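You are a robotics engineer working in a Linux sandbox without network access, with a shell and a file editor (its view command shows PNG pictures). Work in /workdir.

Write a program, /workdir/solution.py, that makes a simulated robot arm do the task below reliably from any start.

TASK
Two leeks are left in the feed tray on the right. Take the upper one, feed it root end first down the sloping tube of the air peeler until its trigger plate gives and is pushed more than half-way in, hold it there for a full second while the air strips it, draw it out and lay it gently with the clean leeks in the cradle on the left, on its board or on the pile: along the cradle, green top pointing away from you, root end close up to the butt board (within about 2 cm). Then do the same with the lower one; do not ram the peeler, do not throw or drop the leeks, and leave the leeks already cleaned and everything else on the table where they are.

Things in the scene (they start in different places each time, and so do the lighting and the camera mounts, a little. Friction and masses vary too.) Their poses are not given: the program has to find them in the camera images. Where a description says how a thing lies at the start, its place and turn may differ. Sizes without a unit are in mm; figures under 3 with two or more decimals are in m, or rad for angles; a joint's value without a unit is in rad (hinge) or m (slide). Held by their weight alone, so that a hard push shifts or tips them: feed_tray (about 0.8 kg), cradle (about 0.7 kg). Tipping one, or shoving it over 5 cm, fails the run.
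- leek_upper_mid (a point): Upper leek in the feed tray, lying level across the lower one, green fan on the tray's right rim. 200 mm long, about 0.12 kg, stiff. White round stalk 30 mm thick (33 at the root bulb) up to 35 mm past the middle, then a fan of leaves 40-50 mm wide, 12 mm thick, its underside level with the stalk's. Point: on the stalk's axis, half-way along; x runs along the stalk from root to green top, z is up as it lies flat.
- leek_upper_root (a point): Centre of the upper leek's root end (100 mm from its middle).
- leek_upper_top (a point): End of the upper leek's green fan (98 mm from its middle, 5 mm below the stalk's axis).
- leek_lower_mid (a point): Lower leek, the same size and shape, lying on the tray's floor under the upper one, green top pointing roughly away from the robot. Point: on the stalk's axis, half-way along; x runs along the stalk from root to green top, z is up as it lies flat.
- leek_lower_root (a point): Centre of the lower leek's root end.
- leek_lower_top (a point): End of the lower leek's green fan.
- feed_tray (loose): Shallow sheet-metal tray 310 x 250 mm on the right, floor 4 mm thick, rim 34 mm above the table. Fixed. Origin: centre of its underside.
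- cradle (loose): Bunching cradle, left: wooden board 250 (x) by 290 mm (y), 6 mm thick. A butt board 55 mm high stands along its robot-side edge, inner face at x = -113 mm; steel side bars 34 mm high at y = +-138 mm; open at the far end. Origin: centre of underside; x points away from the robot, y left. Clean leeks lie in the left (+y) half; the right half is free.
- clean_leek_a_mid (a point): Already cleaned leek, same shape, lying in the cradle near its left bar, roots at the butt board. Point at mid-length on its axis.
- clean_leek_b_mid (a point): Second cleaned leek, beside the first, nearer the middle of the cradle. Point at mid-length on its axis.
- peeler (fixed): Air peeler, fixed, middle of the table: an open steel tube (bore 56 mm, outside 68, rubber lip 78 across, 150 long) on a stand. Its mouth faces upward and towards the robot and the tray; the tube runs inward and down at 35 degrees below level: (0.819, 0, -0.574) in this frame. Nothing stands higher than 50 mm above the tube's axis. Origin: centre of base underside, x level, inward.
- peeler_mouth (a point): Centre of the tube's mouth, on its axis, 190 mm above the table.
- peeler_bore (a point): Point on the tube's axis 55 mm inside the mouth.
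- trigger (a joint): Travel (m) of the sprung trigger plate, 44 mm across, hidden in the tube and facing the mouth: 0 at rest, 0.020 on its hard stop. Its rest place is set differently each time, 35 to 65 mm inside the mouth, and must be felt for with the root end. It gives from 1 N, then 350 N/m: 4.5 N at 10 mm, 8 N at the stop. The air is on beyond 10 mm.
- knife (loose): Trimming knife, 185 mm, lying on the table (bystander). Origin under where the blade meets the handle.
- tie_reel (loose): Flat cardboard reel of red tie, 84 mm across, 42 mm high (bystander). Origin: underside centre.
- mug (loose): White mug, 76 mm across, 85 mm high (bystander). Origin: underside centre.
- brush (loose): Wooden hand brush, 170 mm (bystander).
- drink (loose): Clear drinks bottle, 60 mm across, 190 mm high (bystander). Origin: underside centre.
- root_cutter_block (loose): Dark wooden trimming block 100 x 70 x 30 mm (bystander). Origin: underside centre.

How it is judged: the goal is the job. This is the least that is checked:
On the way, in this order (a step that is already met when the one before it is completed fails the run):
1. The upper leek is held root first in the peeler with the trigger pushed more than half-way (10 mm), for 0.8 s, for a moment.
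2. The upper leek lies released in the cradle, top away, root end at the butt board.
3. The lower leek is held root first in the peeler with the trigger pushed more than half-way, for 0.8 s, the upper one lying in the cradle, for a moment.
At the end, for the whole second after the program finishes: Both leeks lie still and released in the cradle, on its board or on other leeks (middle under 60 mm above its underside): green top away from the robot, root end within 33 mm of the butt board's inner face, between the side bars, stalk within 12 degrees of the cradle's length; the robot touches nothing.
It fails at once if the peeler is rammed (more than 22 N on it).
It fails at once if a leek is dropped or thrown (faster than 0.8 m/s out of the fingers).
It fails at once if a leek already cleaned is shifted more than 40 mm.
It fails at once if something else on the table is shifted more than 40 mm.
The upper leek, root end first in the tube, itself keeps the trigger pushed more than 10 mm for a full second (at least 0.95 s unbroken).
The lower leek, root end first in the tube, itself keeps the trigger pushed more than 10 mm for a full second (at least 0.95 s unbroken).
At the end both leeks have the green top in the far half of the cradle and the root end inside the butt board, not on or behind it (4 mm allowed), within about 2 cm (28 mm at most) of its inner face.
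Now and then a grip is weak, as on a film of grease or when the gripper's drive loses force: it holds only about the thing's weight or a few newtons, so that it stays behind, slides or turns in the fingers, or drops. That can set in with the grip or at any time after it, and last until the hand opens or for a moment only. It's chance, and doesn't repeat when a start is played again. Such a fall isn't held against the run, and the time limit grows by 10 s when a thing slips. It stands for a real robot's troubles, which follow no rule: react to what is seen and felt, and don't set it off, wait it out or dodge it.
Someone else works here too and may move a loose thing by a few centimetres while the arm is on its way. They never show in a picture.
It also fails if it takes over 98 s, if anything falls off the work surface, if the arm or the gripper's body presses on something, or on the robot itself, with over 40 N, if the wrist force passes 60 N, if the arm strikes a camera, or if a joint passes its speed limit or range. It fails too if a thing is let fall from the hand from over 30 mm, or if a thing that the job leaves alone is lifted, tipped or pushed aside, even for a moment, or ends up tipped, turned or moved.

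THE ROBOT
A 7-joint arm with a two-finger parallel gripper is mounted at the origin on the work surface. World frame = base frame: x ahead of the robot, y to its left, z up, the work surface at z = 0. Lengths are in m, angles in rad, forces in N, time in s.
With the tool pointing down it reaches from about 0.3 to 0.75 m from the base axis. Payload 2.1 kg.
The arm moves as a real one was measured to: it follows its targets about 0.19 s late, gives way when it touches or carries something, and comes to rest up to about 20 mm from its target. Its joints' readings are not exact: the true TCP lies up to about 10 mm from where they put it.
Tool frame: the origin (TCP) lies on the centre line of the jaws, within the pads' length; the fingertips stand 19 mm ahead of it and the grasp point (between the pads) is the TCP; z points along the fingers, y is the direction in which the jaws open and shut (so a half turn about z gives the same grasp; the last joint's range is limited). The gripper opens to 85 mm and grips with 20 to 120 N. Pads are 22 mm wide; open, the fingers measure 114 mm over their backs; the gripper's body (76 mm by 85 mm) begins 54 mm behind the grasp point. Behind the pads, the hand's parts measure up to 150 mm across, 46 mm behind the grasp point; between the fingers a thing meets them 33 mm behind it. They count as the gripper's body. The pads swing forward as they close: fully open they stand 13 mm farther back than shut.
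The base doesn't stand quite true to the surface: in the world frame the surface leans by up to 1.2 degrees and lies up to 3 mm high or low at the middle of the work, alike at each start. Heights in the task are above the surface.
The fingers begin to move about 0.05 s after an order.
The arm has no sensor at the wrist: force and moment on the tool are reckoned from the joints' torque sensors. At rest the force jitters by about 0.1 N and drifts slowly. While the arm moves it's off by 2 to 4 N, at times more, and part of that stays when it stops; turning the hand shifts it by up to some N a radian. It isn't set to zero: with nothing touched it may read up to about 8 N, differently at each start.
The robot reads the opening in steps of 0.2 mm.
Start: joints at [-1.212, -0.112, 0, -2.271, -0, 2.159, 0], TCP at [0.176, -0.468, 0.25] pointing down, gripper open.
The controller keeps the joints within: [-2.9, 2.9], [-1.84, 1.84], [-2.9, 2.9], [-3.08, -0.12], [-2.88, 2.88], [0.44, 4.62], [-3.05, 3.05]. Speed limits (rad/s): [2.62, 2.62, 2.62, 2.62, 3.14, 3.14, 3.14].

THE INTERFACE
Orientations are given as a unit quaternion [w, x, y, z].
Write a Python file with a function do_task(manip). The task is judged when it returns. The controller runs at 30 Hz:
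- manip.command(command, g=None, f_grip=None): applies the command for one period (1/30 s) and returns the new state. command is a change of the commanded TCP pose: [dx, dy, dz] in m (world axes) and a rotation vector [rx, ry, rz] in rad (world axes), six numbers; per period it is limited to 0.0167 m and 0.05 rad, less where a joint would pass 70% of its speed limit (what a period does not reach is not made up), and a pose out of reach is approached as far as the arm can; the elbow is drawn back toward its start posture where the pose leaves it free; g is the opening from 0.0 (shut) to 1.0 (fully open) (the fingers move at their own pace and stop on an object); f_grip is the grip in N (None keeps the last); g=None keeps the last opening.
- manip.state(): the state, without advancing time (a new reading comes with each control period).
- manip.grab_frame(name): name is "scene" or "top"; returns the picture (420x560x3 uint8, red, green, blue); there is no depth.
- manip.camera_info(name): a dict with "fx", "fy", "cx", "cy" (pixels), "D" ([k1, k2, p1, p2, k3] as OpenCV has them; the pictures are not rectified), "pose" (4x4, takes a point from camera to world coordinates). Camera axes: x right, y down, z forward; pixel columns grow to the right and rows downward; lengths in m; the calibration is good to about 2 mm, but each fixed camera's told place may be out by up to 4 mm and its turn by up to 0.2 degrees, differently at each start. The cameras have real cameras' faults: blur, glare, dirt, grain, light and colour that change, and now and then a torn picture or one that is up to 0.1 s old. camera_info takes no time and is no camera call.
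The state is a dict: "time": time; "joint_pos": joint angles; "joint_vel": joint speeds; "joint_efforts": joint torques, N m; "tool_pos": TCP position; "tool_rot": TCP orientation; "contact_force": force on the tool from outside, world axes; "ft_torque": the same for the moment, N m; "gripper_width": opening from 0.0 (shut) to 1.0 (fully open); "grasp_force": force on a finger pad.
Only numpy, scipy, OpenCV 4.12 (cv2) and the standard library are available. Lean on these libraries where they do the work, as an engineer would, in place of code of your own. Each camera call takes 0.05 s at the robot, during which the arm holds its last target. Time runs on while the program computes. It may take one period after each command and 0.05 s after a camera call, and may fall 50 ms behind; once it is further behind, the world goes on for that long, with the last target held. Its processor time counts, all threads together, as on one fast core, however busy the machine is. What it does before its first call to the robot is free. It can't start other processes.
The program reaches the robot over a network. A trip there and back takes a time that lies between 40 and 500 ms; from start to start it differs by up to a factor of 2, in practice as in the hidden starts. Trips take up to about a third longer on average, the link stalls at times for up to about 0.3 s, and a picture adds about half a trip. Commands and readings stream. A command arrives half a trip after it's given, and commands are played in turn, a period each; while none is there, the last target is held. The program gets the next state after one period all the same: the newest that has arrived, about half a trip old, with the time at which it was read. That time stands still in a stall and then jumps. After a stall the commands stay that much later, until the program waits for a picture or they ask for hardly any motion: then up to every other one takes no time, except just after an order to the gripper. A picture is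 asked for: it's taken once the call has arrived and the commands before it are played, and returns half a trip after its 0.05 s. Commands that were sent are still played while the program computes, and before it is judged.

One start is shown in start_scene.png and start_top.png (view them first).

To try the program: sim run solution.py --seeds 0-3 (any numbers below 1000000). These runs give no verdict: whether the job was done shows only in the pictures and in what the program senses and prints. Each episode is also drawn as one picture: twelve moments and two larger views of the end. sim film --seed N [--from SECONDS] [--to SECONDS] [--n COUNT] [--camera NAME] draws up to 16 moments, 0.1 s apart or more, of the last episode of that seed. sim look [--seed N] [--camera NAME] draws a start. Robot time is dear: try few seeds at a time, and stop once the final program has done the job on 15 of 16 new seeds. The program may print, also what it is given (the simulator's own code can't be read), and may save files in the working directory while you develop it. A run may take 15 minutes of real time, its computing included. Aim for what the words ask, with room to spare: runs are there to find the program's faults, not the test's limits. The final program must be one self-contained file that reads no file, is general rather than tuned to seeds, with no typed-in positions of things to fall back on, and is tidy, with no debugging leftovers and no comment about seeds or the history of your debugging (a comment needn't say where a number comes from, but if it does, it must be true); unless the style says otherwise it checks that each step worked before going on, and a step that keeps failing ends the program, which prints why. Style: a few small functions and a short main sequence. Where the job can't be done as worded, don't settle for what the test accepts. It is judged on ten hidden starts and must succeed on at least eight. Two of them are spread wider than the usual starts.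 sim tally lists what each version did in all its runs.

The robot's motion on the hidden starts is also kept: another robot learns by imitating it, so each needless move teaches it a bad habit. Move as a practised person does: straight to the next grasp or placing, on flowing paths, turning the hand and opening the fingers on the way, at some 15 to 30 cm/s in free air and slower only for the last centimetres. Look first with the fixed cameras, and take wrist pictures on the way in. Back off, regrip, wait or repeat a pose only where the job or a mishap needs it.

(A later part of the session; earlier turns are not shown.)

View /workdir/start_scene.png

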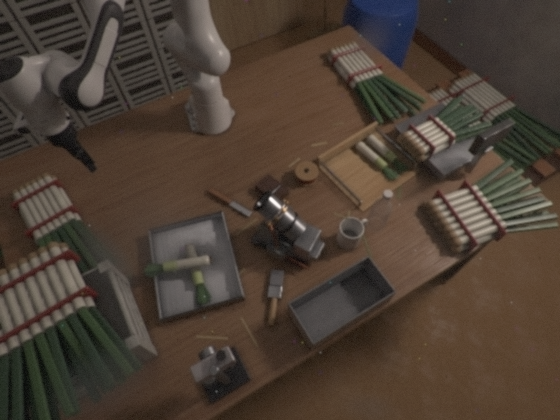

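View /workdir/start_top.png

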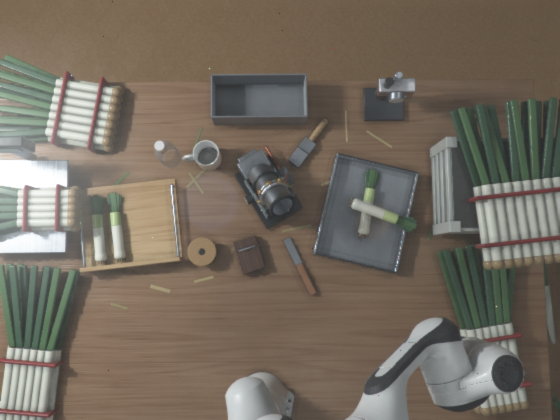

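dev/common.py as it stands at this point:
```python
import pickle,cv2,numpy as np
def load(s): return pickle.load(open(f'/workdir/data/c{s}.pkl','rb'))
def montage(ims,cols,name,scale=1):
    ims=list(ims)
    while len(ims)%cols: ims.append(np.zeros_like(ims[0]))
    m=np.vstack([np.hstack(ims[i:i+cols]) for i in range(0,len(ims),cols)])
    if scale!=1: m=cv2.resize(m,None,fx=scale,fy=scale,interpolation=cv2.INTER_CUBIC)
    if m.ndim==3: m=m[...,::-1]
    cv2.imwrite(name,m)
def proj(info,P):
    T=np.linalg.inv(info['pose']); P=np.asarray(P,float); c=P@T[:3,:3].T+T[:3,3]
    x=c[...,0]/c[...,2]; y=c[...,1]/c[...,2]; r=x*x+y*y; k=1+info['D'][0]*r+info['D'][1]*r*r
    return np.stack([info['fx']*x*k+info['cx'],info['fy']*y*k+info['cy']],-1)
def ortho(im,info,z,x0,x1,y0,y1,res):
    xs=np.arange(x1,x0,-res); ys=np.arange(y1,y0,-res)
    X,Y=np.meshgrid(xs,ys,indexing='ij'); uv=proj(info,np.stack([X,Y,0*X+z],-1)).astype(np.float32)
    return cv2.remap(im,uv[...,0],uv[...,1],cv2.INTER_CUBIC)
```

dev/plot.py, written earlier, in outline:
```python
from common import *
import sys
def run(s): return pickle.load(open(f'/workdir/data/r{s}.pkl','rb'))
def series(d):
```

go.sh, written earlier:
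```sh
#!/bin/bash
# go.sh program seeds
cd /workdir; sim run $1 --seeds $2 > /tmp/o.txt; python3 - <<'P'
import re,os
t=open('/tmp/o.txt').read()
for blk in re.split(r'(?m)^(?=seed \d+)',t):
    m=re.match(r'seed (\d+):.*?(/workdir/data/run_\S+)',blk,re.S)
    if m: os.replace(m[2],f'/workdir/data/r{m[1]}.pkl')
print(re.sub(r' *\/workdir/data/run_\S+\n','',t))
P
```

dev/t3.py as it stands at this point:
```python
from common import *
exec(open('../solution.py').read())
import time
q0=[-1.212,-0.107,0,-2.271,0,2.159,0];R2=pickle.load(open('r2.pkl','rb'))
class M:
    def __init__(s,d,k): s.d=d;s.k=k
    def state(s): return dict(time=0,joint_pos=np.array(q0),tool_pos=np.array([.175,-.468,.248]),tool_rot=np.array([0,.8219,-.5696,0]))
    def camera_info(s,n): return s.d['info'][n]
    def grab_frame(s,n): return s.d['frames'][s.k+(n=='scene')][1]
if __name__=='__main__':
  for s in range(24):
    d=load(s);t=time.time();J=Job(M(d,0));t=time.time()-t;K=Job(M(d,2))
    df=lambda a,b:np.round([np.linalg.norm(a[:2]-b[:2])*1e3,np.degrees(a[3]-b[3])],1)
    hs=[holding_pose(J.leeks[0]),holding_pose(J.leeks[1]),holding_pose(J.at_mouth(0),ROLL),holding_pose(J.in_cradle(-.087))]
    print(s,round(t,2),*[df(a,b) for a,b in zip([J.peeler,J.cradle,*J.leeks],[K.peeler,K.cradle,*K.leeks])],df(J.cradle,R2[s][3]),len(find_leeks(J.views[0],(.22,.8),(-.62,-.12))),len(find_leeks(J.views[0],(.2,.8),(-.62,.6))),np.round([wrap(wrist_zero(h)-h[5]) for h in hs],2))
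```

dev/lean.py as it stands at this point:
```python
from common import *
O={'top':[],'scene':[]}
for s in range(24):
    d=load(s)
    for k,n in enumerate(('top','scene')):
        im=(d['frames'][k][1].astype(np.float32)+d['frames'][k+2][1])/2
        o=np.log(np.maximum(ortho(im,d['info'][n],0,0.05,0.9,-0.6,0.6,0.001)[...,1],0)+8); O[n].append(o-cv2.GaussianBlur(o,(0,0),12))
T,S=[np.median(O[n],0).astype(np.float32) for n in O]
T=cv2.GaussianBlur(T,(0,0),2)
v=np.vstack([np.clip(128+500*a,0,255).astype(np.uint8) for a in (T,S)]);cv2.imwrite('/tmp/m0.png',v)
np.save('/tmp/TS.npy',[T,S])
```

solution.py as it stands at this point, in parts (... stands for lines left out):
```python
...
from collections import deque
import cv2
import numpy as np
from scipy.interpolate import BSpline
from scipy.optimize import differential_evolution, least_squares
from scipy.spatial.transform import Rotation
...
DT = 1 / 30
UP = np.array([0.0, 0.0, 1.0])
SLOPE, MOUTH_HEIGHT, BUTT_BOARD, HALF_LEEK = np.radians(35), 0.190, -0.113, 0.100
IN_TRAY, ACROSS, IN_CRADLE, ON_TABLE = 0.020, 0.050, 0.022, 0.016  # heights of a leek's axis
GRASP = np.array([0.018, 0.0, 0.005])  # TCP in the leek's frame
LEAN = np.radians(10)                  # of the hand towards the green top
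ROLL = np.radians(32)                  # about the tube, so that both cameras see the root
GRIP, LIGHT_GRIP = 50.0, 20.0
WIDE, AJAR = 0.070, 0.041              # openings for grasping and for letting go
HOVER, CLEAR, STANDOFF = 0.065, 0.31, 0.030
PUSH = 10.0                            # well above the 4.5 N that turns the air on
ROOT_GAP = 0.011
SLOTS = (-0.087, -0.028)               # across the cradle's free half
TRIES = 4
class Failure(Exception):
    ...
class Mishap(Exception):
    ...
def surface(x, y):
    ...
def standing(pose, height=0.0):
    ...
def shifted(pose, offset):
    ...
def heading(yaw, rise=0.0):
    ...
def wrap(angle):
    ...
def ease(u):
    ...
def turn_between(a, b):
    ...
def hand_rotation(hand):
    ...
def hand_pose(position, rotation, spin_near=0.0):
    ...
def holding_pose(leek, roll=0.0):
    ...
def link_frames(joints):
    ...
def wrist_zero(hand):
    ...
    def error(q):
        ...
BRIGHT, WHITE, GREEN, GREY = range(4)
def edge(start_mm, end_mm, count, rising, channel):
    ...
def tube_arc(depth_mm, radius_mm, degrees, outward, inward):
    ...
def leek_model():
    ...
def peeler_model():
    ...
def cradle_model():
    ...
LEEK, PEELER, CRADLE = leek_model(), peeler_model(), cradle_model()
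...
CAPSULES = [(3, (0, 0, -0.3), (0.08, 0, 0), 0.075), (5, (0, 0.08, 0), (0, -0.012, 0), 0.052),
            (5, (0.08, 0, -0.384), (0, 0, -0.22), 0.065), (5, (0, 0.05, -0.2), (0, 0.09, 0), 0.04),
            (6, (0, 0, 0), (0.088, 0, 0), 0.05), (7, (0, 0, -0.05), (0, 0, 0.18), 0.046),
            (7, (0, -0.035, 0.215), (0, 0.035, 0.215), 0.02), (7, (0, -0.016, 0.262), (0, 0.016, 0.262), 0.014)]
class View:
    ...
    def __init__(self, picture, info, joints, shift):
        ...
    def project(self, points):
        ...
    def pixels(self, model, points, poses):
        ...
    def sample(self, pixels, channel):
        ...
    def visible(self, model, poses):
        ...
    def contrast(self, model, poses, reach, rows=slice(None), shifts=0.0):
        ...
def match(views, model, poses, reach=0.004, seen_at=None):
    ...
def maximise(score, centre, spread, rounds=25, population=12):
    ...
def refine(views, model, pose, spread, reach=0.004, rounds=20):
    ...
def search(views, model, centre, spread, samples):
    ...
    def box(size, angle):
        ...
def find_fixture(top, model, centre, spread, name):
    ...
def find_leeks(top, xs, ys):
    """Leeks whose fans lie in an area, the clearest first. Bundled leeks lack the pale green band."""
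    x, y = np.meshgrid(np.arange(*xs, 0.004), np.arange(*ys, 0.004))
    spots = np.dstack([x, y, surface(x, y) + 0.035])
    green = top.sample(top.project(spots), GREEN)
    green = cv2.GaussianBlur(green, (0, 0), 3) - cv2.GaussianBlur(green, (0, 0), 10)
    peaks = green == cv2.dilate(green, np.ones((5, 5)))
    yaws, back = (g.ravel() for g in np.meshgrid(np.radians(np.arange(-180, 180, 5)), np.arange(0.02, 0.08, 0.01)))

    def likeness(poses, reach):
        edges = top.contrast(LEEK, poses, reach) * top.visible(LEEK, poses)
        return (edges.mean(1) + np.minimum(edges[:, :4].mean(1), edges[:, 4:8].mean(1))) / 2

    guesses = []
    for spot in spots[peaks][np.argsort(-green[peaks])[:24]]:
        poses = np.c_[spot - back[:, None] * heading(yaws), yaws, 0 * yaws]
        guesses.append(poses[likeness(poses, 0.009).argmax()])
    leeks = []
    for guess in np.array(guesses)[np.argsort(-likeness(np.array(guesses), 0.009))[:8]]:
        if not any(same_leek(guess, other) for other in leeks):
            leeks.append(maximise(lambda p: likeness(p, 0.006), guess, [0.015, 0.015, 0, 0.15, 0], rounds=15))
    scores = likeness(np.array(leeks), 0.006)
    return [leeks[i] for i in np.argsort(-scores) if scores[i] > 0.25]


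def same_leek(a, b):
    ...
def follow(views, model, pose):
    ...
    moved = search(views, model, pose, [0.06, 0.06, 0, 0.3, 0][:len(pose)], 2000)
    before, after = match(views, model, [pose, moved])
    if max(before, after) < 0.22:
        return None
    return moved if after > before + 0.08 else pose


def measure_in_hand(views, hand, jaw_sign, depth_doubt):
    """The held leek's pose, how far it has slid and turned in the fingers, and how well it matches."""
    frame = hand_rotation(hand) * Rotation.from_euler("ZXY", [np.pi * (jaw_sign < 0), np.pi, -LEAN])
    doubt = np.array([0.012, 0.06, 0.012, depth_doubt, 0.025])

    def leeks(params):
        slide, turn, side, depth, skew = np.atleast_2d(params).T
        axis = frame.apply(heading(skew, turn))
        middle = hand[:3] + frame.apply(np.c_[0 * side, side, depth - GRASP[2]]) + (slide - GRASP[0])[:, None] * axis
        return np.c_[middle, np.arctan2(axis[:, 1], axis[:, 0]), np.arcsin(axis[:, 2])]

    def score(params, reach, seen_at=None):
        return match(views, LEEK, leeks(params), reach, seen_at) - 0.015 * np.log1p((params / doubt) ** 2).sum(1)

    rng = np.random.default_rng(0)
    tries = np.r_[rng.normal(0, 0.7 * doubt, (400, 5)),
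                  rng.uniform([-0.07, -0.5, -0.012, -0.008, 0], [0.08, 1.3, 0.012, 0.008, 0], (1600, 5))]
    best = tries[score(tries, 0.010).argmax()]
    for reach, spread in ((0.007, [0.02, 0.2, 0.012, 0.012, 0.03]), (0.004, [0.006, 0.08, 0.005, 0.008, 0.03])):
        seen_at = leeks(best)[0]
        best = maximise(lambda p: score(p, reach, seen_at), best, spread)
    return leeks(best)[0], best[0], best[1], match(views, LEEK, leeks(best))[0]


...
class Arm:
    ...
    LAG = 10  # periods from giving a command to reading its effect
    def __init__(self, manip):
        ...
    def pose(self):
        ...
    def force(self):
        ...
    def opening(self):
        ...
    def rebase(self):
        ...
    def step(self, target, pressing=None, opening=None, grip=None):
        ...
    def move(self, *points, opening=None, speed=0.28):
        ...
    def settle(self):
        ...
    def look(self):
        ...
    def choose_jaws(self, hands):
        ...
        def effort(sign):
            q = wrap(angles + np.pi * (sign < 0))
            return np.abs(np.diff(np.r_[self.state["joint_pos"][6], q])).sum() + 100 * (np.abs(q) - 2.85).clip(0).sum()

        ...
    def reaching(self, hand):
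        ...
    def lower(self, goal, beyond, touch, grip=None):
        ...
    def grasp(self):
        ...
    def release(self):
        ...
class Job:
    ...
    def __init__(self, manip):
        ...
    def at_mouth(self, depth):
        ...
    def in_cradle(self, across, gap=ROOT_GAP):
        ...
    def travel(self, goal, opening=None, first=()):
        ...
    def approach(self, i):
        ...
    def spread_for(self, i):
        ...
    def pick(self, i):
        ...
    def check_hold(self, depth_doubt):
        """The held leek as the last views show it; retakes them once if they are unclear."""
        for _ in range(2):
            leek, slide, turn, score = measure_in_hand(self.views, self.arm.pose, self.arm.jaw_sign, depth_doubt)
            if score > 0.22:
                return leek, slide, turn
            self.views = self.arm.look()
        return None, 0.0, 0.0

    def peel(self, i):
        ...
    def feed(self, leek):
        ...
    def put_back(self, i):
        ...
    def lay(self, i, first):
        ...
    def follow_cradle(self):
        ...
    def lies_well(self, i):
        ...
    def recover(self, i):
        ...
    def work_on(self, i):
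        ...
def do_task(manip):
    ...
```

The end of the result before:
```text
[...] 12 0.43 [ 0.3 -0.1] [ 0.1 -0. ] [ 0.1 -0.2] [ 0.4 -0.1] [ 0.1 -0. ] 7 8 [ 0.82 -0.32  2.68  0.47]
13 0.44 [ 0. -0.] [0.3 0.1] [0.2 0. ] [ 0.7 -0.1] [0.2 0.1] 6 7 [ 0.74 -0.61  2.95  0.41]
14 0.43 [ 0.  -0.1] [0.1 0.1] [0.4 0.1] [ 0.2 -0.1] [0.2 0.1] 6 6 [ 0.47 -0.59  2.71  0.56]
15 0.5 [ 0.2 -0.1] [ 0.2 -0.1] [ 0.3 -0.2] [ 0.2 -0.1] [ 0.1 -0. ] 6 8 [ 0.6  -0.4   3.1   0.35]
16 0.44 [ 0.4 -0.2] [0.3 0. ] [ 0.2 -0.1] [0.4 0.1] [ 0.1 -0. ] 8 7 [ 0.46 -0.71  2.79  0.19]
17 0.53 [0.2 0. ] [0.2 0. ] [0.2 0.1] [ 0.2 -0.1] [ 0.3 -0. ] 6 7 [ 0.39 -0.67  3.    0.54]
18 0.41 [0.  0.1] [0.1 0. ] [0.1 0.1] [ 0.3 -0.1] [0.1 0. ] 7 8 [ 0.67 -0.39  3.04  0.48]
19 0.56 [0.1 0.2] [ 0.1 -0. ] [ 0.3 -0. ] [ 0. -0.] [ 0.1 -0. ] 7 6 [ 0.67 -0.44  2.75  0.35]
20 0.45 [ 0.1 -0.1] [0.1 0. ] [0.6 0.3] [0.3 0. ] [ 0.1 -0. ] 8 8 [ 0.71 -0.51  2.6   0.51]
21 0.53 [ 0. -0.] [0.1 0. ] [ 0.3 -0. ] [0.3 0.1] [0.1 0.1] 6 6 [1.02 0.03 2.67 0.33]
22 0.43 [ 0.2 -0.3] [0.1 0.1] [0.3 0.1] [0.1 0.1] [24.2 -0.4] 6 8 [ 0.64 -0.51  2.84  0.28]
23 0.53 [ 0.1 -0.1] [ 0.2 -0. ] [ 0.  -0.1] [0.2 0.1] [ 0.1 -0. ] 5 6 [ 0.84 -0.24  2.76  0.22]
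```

```bash
cd /workdir/dev; python3 - <<'E'
import re
s=open('../solution.py').read()
old=s[s.index("    def likeness(poses, reach):"):s.index("    guesses = []")]
new='''    spine = np.outer(np.arange(-0.085, 0.09, 0.01), [1, 0, 0])

    def likeness(poses, reach):
        pixels = top.pixels(LEEK, spine, poses)
        greens, brights = top.sample(pixels, GREEN), top.sample(pixels, BRIGHT)
        band = np.minimum(greens[:, 10:12].min(1) - np.median(greens[:, :8], 1),
                          brights[:, 10:12].min(1) - brights[:, 14:17].mean(1))
        return (top.contrast(LEEK, poses, reach) * top.visible(LEEK, poses)).mean(1) + np.clip(band, -0.1, 0.2)

'''
s=s.replace(old,new).replace("    return [leeks[i] for i in np.argsort(-scores) if scores[i] > 0.25]","    return [leeks[i] for i in np.argsort(-scores) if scores[i] > 0.45]")
open('../solution.py','w').write(s)
E
cat > t4.py <<'E'
from common import *
exec(open('../solution.py').read().replace("    return [leeks[i] for i in np.argsort(-scores)","    print(np.sort(scores)[::-1].round(2),end=' ')\n    return [leeks[i] for i in np.argsort(-scores)"))
q0=[-1.212,-0.107,0,-2.271,0,2.159,0]
for s in range(24):
    d=load(s)
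    for k in (0,2): find_leeks(View(d['frames'][k][1],d['info']['top'],q0,np.zeros(2)),(.22,.8),(-.62,-.12 if k==0 else .55))
    print(s)
from plot import *
for s in (2,3):
  for n,f,st in run(s)['frames'][2::2]:
    q=st['joint_pos'];h=hand_pose(st['tool_pos'],Rotation.from_quat(np.roll(st['tool_rot'],-1)));print(round(wrap(wrist_zero(h)-h[5])-q[6],2),q[2].round(2),end='; ')
E
python3 t4.py
```

```text
[0.72 0.71 0.44 0.4  0.4  0.39 0.37 0.36] [0.85 0.83 0.72 0.71 0.45 0.44 0.44 0.4 ] 0
[0.8  0.67 0.51 0.41 0.41 0.4  0.37] [0.81 0.8  0.79 0.67 0.5  0.4  0.39] 1
[0.81 0.75 0.51 0.5  0.49 0.44 0.43] [0.86 0.86 0.81 0.75 0.56 0.51 0.51 0.5 ] 2
[0.81 0.75 0.43 0.41 0.38 0.37 0.31] [0.81 0.79 0.78 0.75 0.45 0.44 0.43 0.42] 3
[0.81 0.74 0.47 0.46 0.45 0.44 0.44 0.42] [0.82 0.81 0.8  0.74 0.46 0.45 0.45 0.43] 4
[0.82 0.75 0.46 0.45 0.41 0.38 0.33] [0.84 0.82 0.82 0.75 0.47 0.45 0.43] 5
[0.77 0.73 0.5  0.46 0.45 0.44 0.43] [0.89 0.88 0.77 0.73 0.56 0.48 0.47 0.43] 6
[0.81 0.77 0.52 0.46 0.45 0.41 0.38] [0.85 0.84 0.81 0.77 0.52 0.51 0.46 0.42] 7
[0.78 0.71 0.57 0.48 0.44 0.37 0.37 0.35] [0.87 0.87 0.78 0.72 0.57 0.48 0.48] 8
[0.77 0.71 0.54 0.45 0.41 0.4  0.4  0.39] [0.79 0.79 0.77 0.7  0.54 0.49 0.45 0.45] 9
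[0.82 0.72 0.46 0.45 0.44 0.42 0.42 0.41] [0.85 0.83 0.82 0.72 0.49 0.46 0.42 0.39] 10
[0.73 0.5  0.4  0.4  0.38 0.36 0.36] [0.68 0.51 0.49 0.41 0.39 0.38 0.36 0.35] 11
[0.81 0.7  0.43 0.41 0.41 0.36 0.36 0.34] [0.87 0.87 0.81 0.7  0.48 0.42 0.42] 12
[0.77 0.69 0.43 0.42 0.41 0.4  0.39 0.32] [0.82 0.81 0.78 0.69 0.47] 13
[0.84 0.79 0.46 0.44 0.44 0.43 0.43 0.42] [0.83 0.81 0.81 0.79 0.47 0.47 0.43] 14
[0.8  0.72 0.4  0.4  0.37 0.36 0.35 0.33] [0.84 0.83 0.8  0.71 0.48 0.46 0.39 0.39] 15
[0.82 0.72 0.53 0.44 0.41 0.41 0.37] [0.84 0.81 0.81 0.72 0.49 0.46 0.44] 16
[0.8  0.75 0.48 0.43 0.41 0.41 0.39] [0.84 0.83 0.8  0.75 0.49 0.47 0.43 0.41] 17
[0.8  0.7  0.54 0.5  0.45 0.42 0.4  0.4 ] [0.8  0.79 0.78 0.7  0.53 0.5  0.49 0.44] 18
[0.77 0.73 0.51 0.45 0.44 0.42 0.39 0.38] [0.84 0.83 0.77 0.73 0.51 0.47] 19
[0.74 0.73 0.49 0.47 0.45 0.45 0.4 ] [0.82 0.8  0.74 0.72 0.47 0.47 0.45 0.38] 20
[0.82 0.8  0.44 0.44 0.44 0.42 0.42 0.37] [0.83 0.82 0.8  0.78 0.42 0.42] 21
[0.74 0.63 0.53 0.5  0.46 0.45 0.44 0.38] [0.88 0.87 0.74 0.63 0.53 0.52 0.52] 22
[0.77 0.75 0.45 0.42 0.41 0.4  0.31 0.3 ] [0.83 0.82 0.77 0.75 0.45 0.41] 23
-0.04 0.11; -0.03 0.1; -0.0 0.03; 0.01 -0.04; -0.03 0.09; -0.02 0.06; -0.04 0.11; -0.03 0.11; -0.0 0.06; 0.0 -0.01; -0.03 0.09; -0.02 0.07;
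```

```bash
cd /workdir; sed -i 's/(np.abs(q) - 2.85)/(np.abs(q) - 2.92)/' solution.py; cat >> dev/logger.py <<'E'
np.set_printoptions(suppress=True,linewidth=200)
def _t(): return round(REC.state()['time'],1)
def _wrap(obj,name,show):
    f=getattr(obj,name) if obj else globals()[name]
    def g(*a,**k):
        r=f(*a,**k); m=show(r,*a,**k)
        if m is not None: print(_t(),name,m)
        REC.marks.append((REC.state()['time'],name,len(REC.frames),r if name in('measure_in_hand','follow') else None))
        return r
    if obj: setattr(obj,name,g)
    else: globals()[name]=g
def _mih(r,views,hand,sign,dd):
    fr=hand_rotation(hand)*Rotation.from_euler("ZXY",[np.pi*(sign<0),np.pi,-LEAN]);root=r[0][:3]-.1*heading(*r[0][3:])
    e=fr.inv().apply(root-hand[:3])+[.118,0,GRASP[2]]
    return f'slide {r[1]*1e3:.0f} turn {np.degrees(r[2]):.1f} score {r[3]:.2f} rooterr {(e*1e3).round(1)} vis {[int(v.visible(LEEK,r[0][None]).sum()) for v in views]} jaw {sign} q7 {REC.state()["joint_pos"][6]:.2f}'
_wrap(None,'measure_in_hand',_mih)
_wrap(None,'follow',lambda r,v,m,p:'None' if r is None else (f'{"leek" if m is LEEK else "cradle"} {((r-p)*1e3).round()} {match(v,m,[p,r]).round(2)}' if (np.any(r!=p) or match(v,m,p)[0]<.35) else None))
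_wrap(Arm,'lower',lambda r,s,goal,*a:f'{r} {((s.pose-goal)*1e3).round(1)}')
_wrap(Arm,'grasp',lambda r,s:f'{r} {s.opening*1e3:.1f} {s.state["grasp_force"]:.0f}')
def _feed(r,s,leek): return f'{r} depth {((s.arm.pose[:3]-s.mouth)@s.inward+.118)*1e3:.0f} F {s.arm.force.round(1)}'
_wrap(Job,'feed',_feed)
def _lw(r,s,i):
    l=s.leeks[i];d=l[:3]-.1*heading(l[3])-s.cradle[:3]
    return f'{r} gap {(d@heading(s.cradle[3])+.113)*1e3:.1f} across {((l[:3]-s.cradle[:3])@heading(s.cradle[3]+np.pi/2)-SLOTS[i])*1e3:.1f} yaw {np.degrees(wrap(l[3]-s.cradle[3])):.1f}'
_wrap(Job,'lies_well',_lw)
E
cat > dev/try.sh <<'E'
#!/bin/bash
cd /workdir; cat solution.py $2 dev/logger.py > dev/logged.py; dev/go.sh dev/logged.py $1
E
chmod +x dev/try.sh; time dev/try.sh 1-3
```

```text
seed 1: ran (18.62 s, 0.91 s of it while the program computed)
  peaks (forces smoothed over 0.04 s; joint_speed as a share of its limit): {'wrist_N': 5.76, 'joint_speed': 0.45}
  printed:
    6.5 lower False [ 3.  -1.9  3.6  1.3 -1.7  0.8]
    7.0 grasp True 28.4 49
    11.2 measure_in_hand slide 23 turn -1.4 score 0.50 rooterr [ 23.4 -12.3   3.2] vis [30, 40] jaw -1 q7 0.15
    16.9 lower False [ 3.7 -1.5  1.7  6.1 -6.8 -2. ]
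    Stopped: the leek shifted in the fingers or would not go in
seed 2: ran (49.38 s, 1.56 s of it while the program computed)
  peaks (forces smoothed over 0.04 s; joint_speed as a share of its limit): {'wrist_N': 15.05, 'joint_speed': 0.57}
  printed:
    4.2 follow leek [0. 0. 0. 0. 0.] [0.33 0.33]
    5.6 lower False [ -1.4   1.7   5.   12.2  15.  -10.2]
    6.3 grasp True 29.4 46
    9.9 measure_in_hand slide 2 turn -2.4 score 0.50 rooterr [  2.5 -11.5   5.9] vis [26, 44] jaw 1 q7 2.61
    15.4 feed True depth 61 F [-13.4  -6.    6.2]
    20.3 measure_in_hand slide 7 turn -0.2 score 0.41 rooterr [7.4 4.5 0.4] vis [4, 35] jaw 1 q7 0.37
    21.9 lower True [-4.  -2.1  0.7 -1.3  3.6  0.2]
    27.3 follow leek [-4. -8.  0. 97.  0.] [0.29 0.49]
    27.3 lies_well True gap 6.1 across -6.8 yaw 5.7
    True
    28.8 lower False [ 1.4 -1.6  4.6  1.  -1.6 20.6]
    29.4 grasp True 28.4 50
    33.7 measure_in_hand slide -10 turn -1.8 score 0.55 rooterr [-10.2  -4.6   4.9] vis [25, 41] jaw 1 q7 2.67
    38.9 feed True depth 48 F [-10.   -3.5   4.1]
    43.8 measure_in_hand slide -2 turn -1.2 score 0.37 rooterr [-1.4 11.4  2.8] vis [5, 31] jaw 1 q7 0.38
    45.6 lower True [-2.1 -0.7  1.1  0.4  4.7 22.1]
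    48.0 lies_well True gap 6.5 across -0.0 yaw -1.1
    True
seed 3: ran (49.42 s, 1.68 s of it while the program computed)
  peaks (forces smoothed over 0.04 s; joint_speed as a share of its limit): {'wrist_N': 13.65, 'joint_speed': 0.54}
  printed:
    5.6 lower False [ -0.4   1.    3.6  10.8  10.7 -11.2]
    6.2 grasp True 28.4 48
    10.0 measure_in_hand slide 3 turn -2.3 score 0.54 rooterr [ 3.5 -8.7 -3.1] vis [28, 43] jaw 1 q7 2.62
    15.5 feed True depth 75 F [-8.6 -3.4  5.2]
    20.5 measure_in_hand slide -0 turn -0.1 score 0.34 rooterr [-0.   2.9 -0.3] vis [6, 31] jaw 1 q7 0.43
    22.0 lower True [-5.2 -1.7  1.8 -2.7  4.5  1.4]
    27.2 follow leek [-7. -8.  0. 28.  0.] [0.24 0.46]
    27.2 lies_well True gap 5.0 across -8.7 yaw 1.6
    True
    28.7 lower False [ 0.  -0.8  3.4  1.1 -1.5 19.4]
    29.2 grasp True 28.2 50
    33.5 measure_in_hand slide 2 turn -2.2 score 0.53 rooterr [ 2.  -5.5 -0.2] vis [30, 43] jaw 1 q7 2.66
    39.1 feed True depth 72 F [-8.1 -3.9  6.7]
    44.0 follow cradle [-0. -4.  0. -2.] [0.31 0.43]
    44.1 measure_in_hand slide -3 turn -1.1 score 0.40 rooterr [-2.8  7.4  2.4] vis [8, 26] jaw 1 q7 0.43
    45.8 lower True [-1.  -0.5  0.9  1.8  0.4 21. ]
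    48.0 lies_well True gap 9.3 across -3.3 yaw -1.6
    True
seed 1 drawn, picture: /workdir/pics/film_29_1.png
seed 2 drawn, picture: /workdir/pics/film_29_2.png
seed 3 drawn, picture: /workdir/pics/film_29_3.png
3 run


real	1m2.084s
user	0m0.049s
sys	0m0.017s
```

```bash
cd /workdir/dev; cat > show.py <<'E'
from plot import *
exec(open('../solution.py').read())
def draw(im,v,model,pose,k,col=(255,0,0)):
    for p,vis in zip(v.pixels(model,model[:,:3],pose[None])[0],v.visible(model,pose[None])[0]): cv2.circle(im,tuple(((p+.5)*k).astype(int).tolist()),1,col if vis else (0,0,255),-1)
import t3
def job0(d):
    e=dict(info=d['info'],frames=d['frames']);return Job(t3.M(e,0))
if __name__=='__main__':
  ims=[];k=3
  for s in sys.argv[1:]:
    d=run(s);J=job0(d);A=[];B=[]
    for i in range(2,len(d['frames']),2):
        for (n,f,st),L in zip(d['frames'][i:i+2],(A,B)):
            v=View(f,d['info'][n],st['joint_pos'],J.arm.shifts[n])
            im=cv2.resize((f/np.percentile(f,97)*230).clip(0,255).astype(np.uint8),None,fx=k,fy=k,interpolation=cv2.INTER_CUBIC);c=st['tool_pos']*[1,1,.7]
            for t,name,nf,r in d['marks']:
                if nf==i+2 and r is not None:
                    p=r[0] if name=='measure_in_hand' else r
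                    draw(im,v,LEEK if len(p)==5 else CRADLE,p,k)
                    if name=='measure_in_hand': c=p[:3]
            im=cv2.getRectSubPix(im,(280,280) if 0 else (330,330),tuple(v.project(c)*k));cv2.putText(im,f'{s} {st["time"]:.1f}',(3,14),0,.5,(255,255,0));L.append(im)
    for j in range(0,len(A),7):
      for L in (A,B): ims+=(L[j:j+7]+[L[0]*0]*7)[:7]
  montage(ims,7,'/tmp/m0.png',.86)
E
python3 show.py 1 2 3; python3 plot.py 2 0 24
```

View /tmp/m0.png

View /tmp/p.png

View /workdir/pics/film_29_2.png

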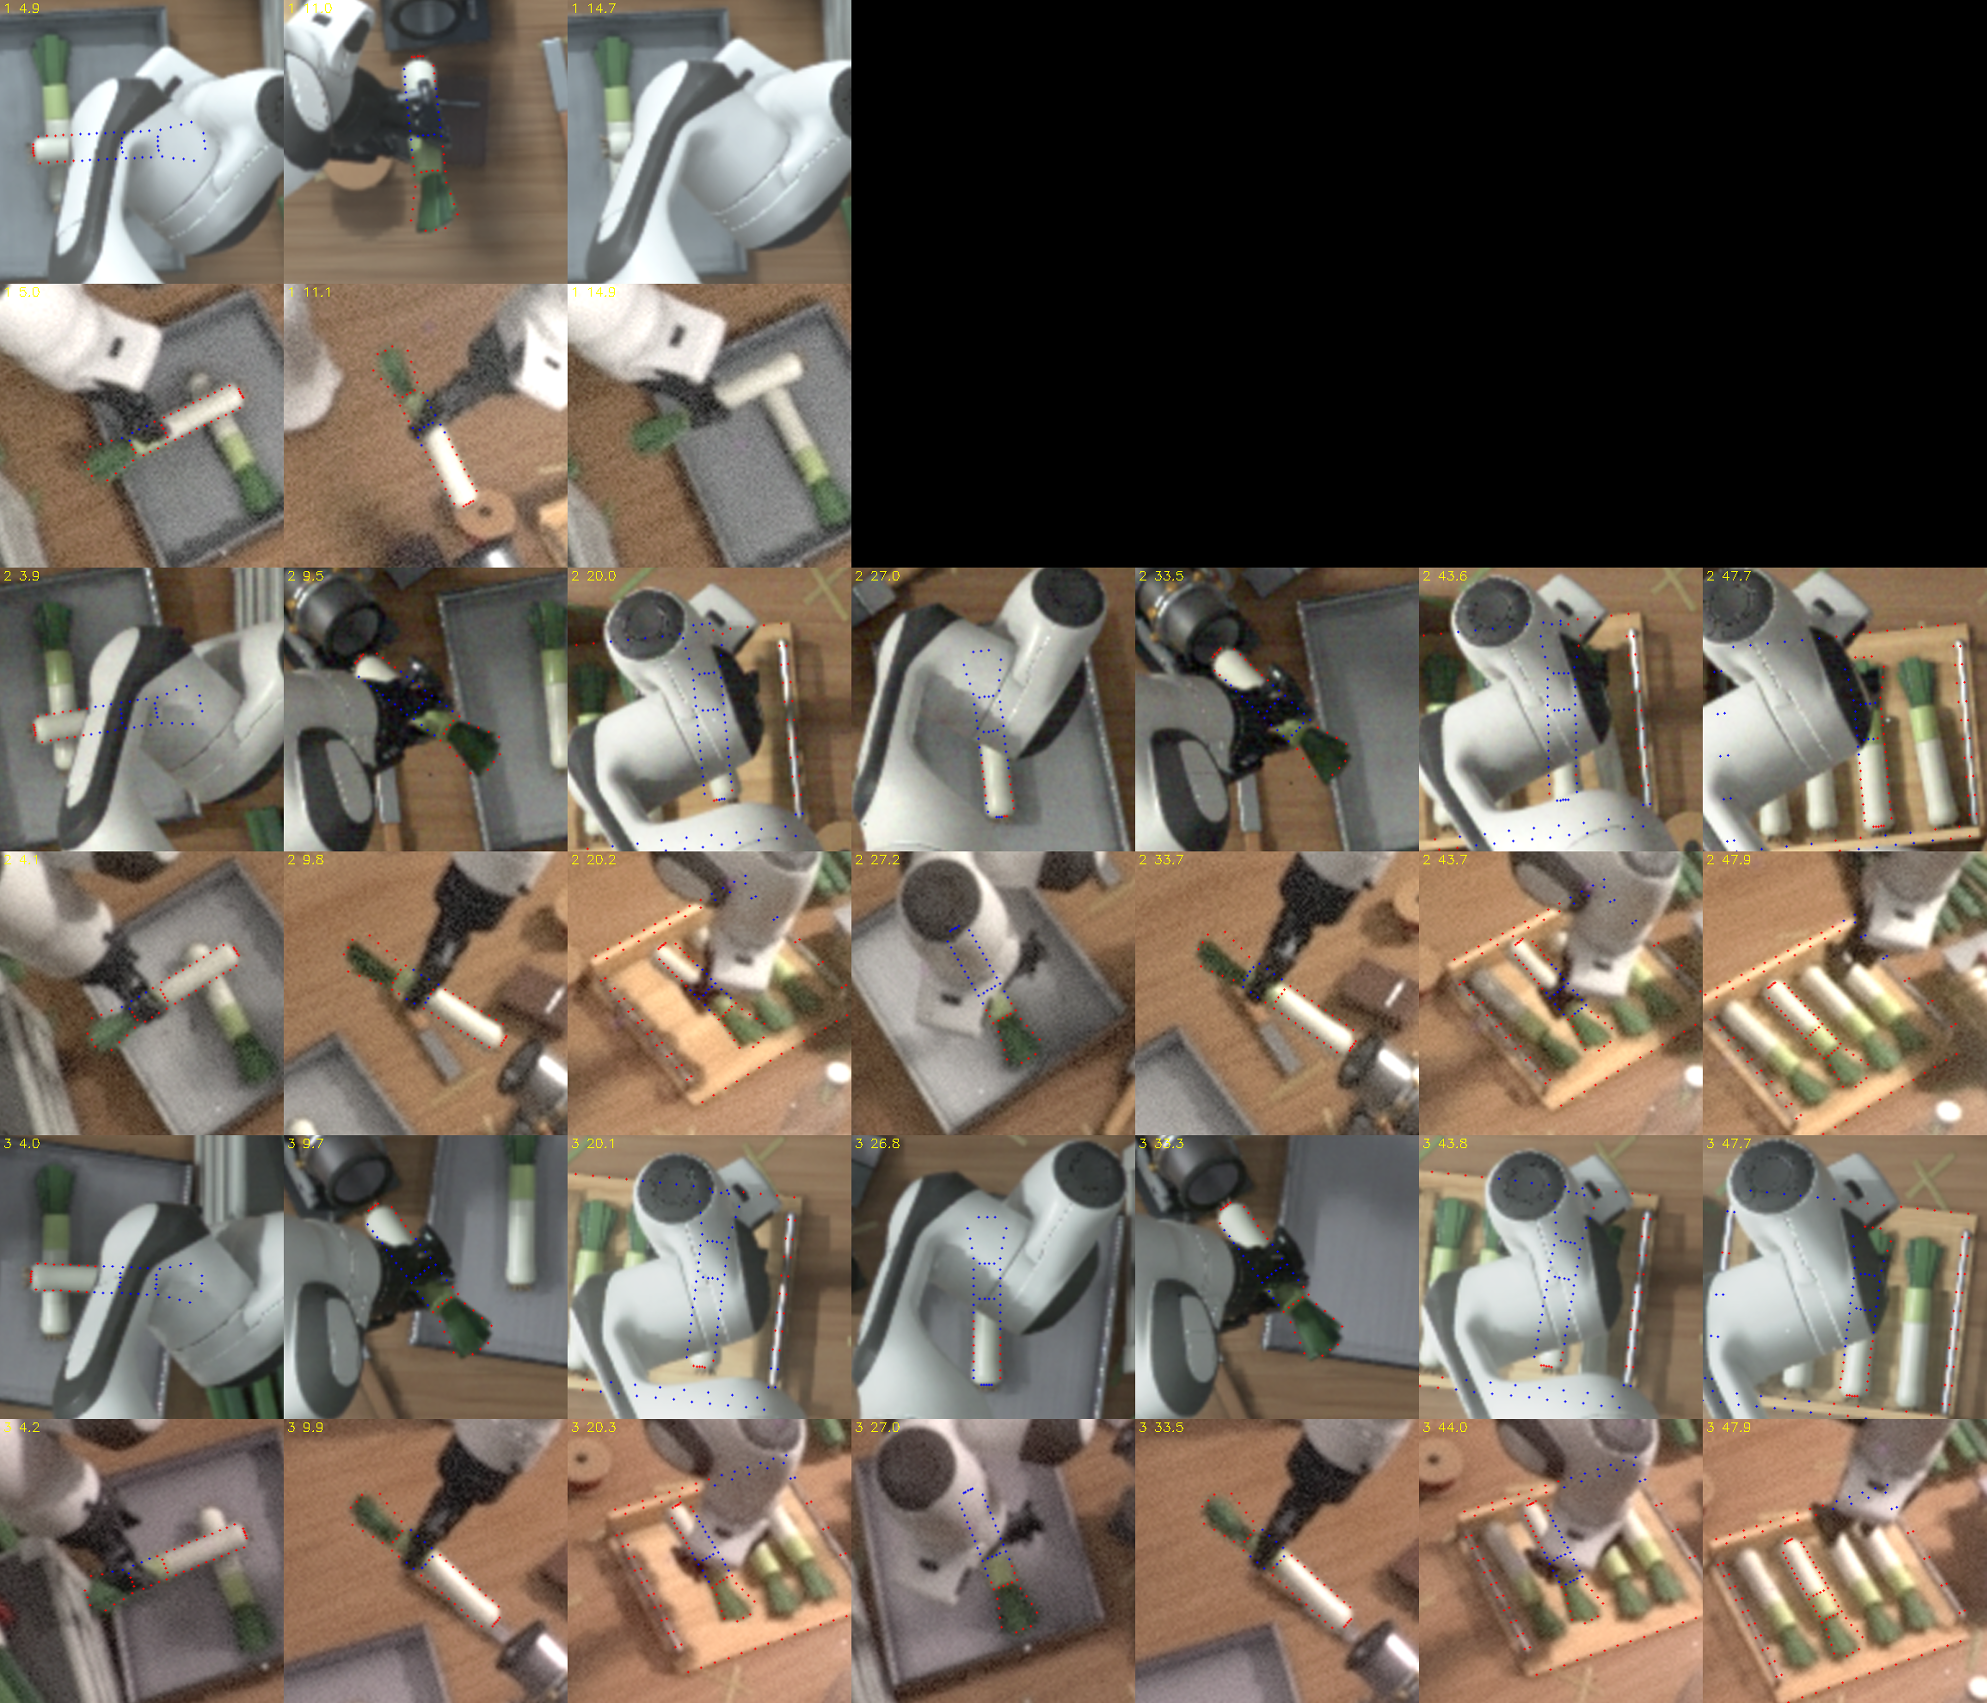

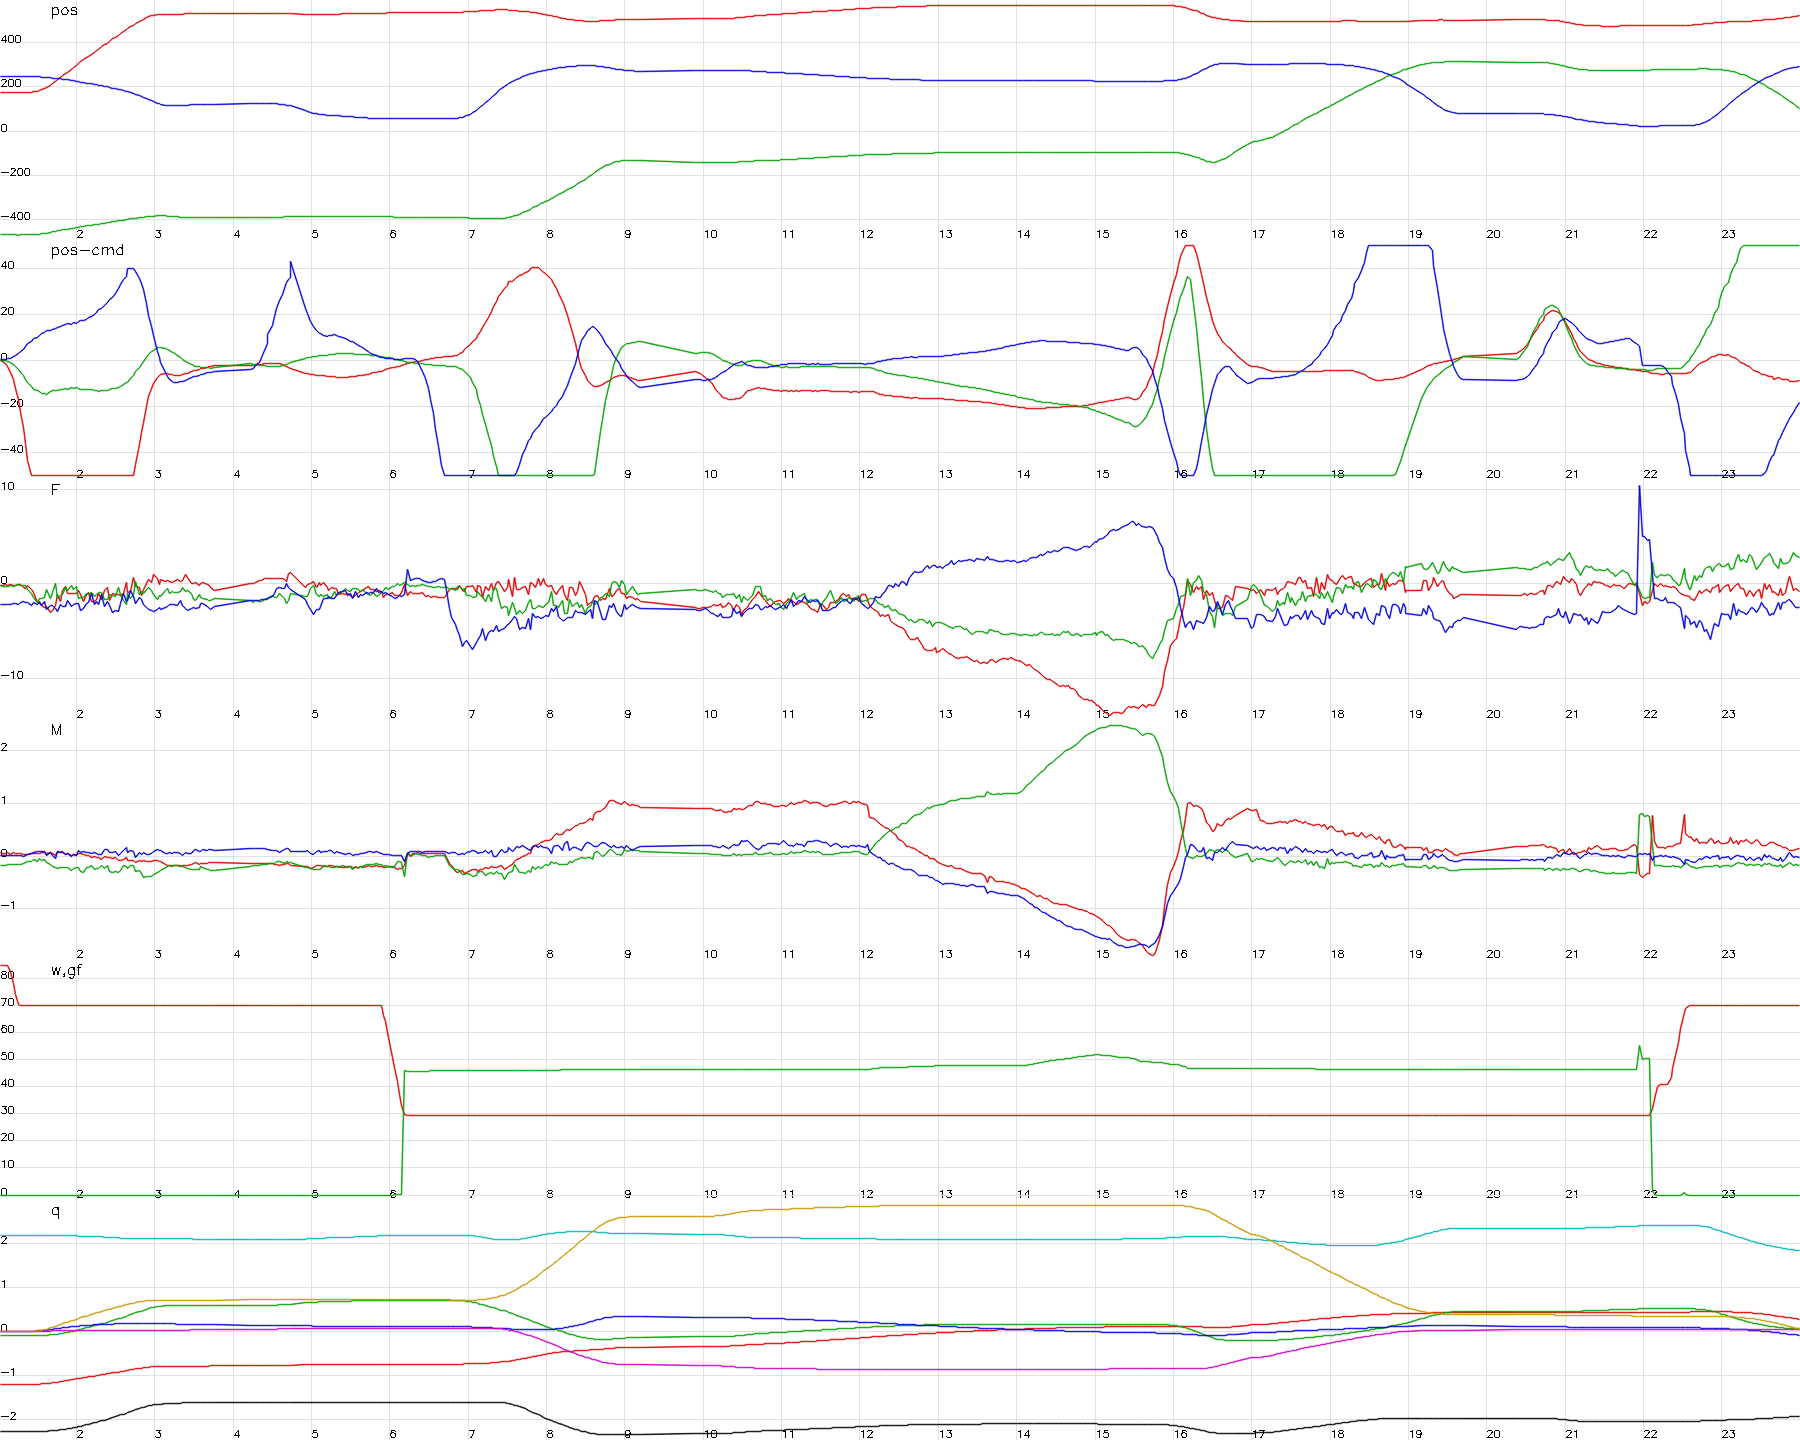

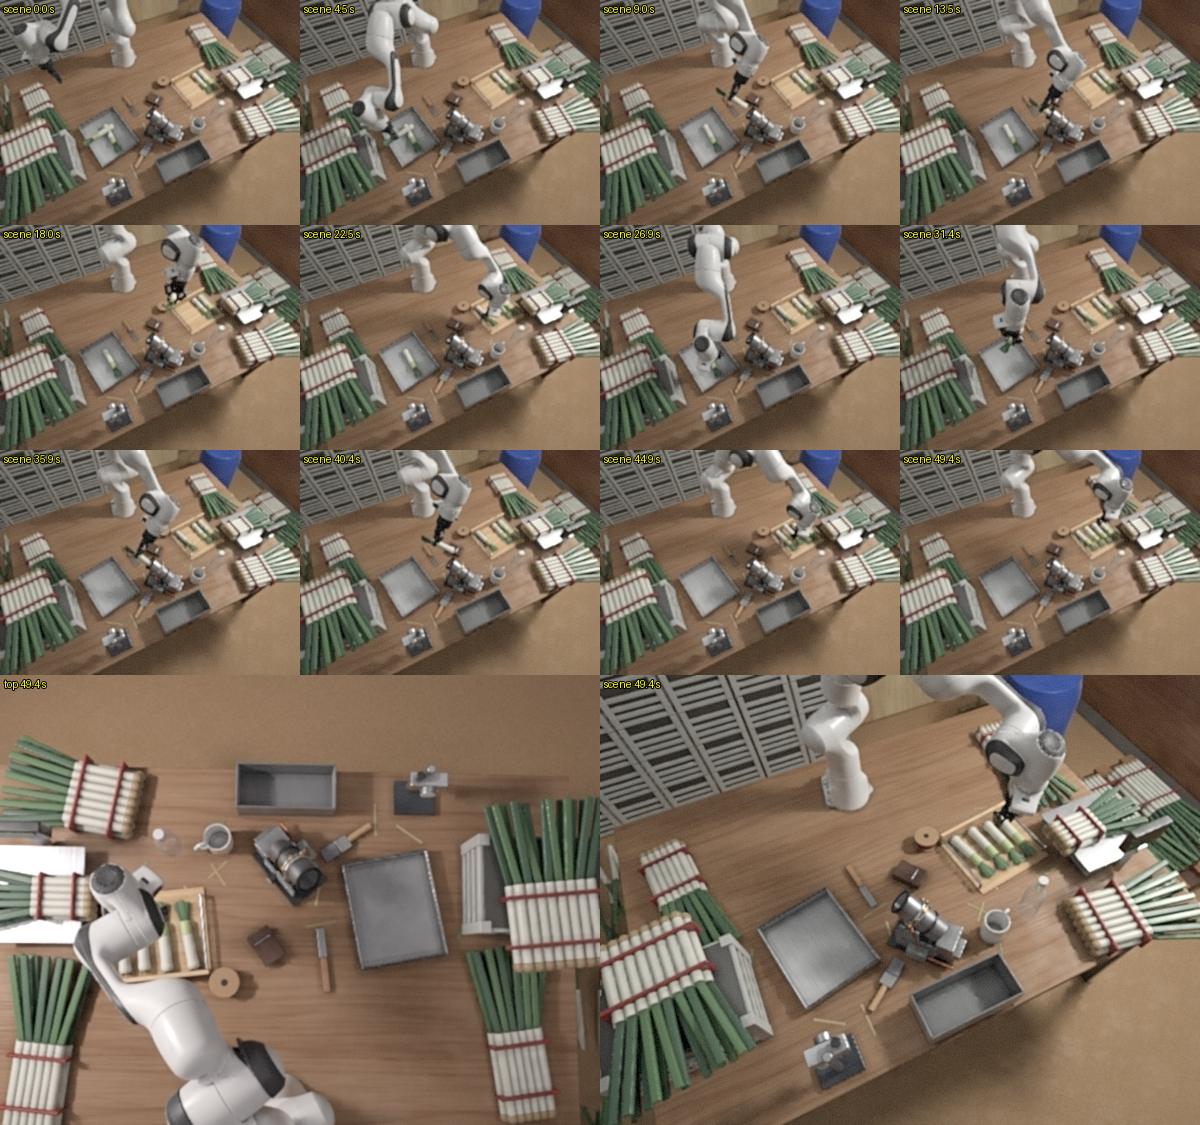

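```bash
cd /workdir/dev; cat > t5.py <<'E'
from show import *
ims=[]
for s in sys.argv[1:]:
    d=run(s);J=job0(d);sh=J.arm.shifts['scene']
    v=J.views[1];p=J.leeks[0][:3];Jm=np.array([v.project(p+e)-v.project(p) for e in np.eye(3)[:2]*1e-3]).T
    print(s,'scene-top mm',np.linalg.solve(Jm,sh).round(1))
    for t,name,nf,r in d['marks']:
        if name!='measure_in_hand': continue
        n,f,st=d['frames'][nf-1];v=View(f,d['info'][n],st['joint_pos'],sh)
        S,T=np.meshgrid(np.arange(-.12,.12,.0005),np.arange(-.035,.035,.0005))
        uv=v.pixels(LEEK,np.c_[S.ravel(),T.ravel(),0*S.ravel()+.016],r[0][None])[0].reshape(*S.shape,2).astype(np.float32)
        o=cv2.remap(f,uv,None,cv2.INTER_CUBIC);o=(o/np.percentile(o,97)*230).clip(0,255).astype(np.uint8)
        for x in range(40,480,40): cv2.line(o,(x,130),(x,140),(0,255,255) if x!=240 else (255,0,0))
        L=np.exp(v.sample(uv[65:75],BRIGHT)).mean(0);cv2.polylines(o,[np.c_[np.arange(480),139-L/L.max()*130].astype(np.int32)],False,(255,255,0))
        cv2.putText(o,f'{s} {t:.0f} slide {r[1]*1e3:.0f}',(3,14),0,.5,(255,255,0));ims.append(o)
montage(ims,4,'/tmp/m0.png')
E
python3 t5.py 1 2 3
```

View /tmp/m0.png

```text
1 scene-top mm [ 6.1 -7.9]
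2 scene-top mm [-5.1  3.2]
3 scene-top mm [0.8 3. ]
```

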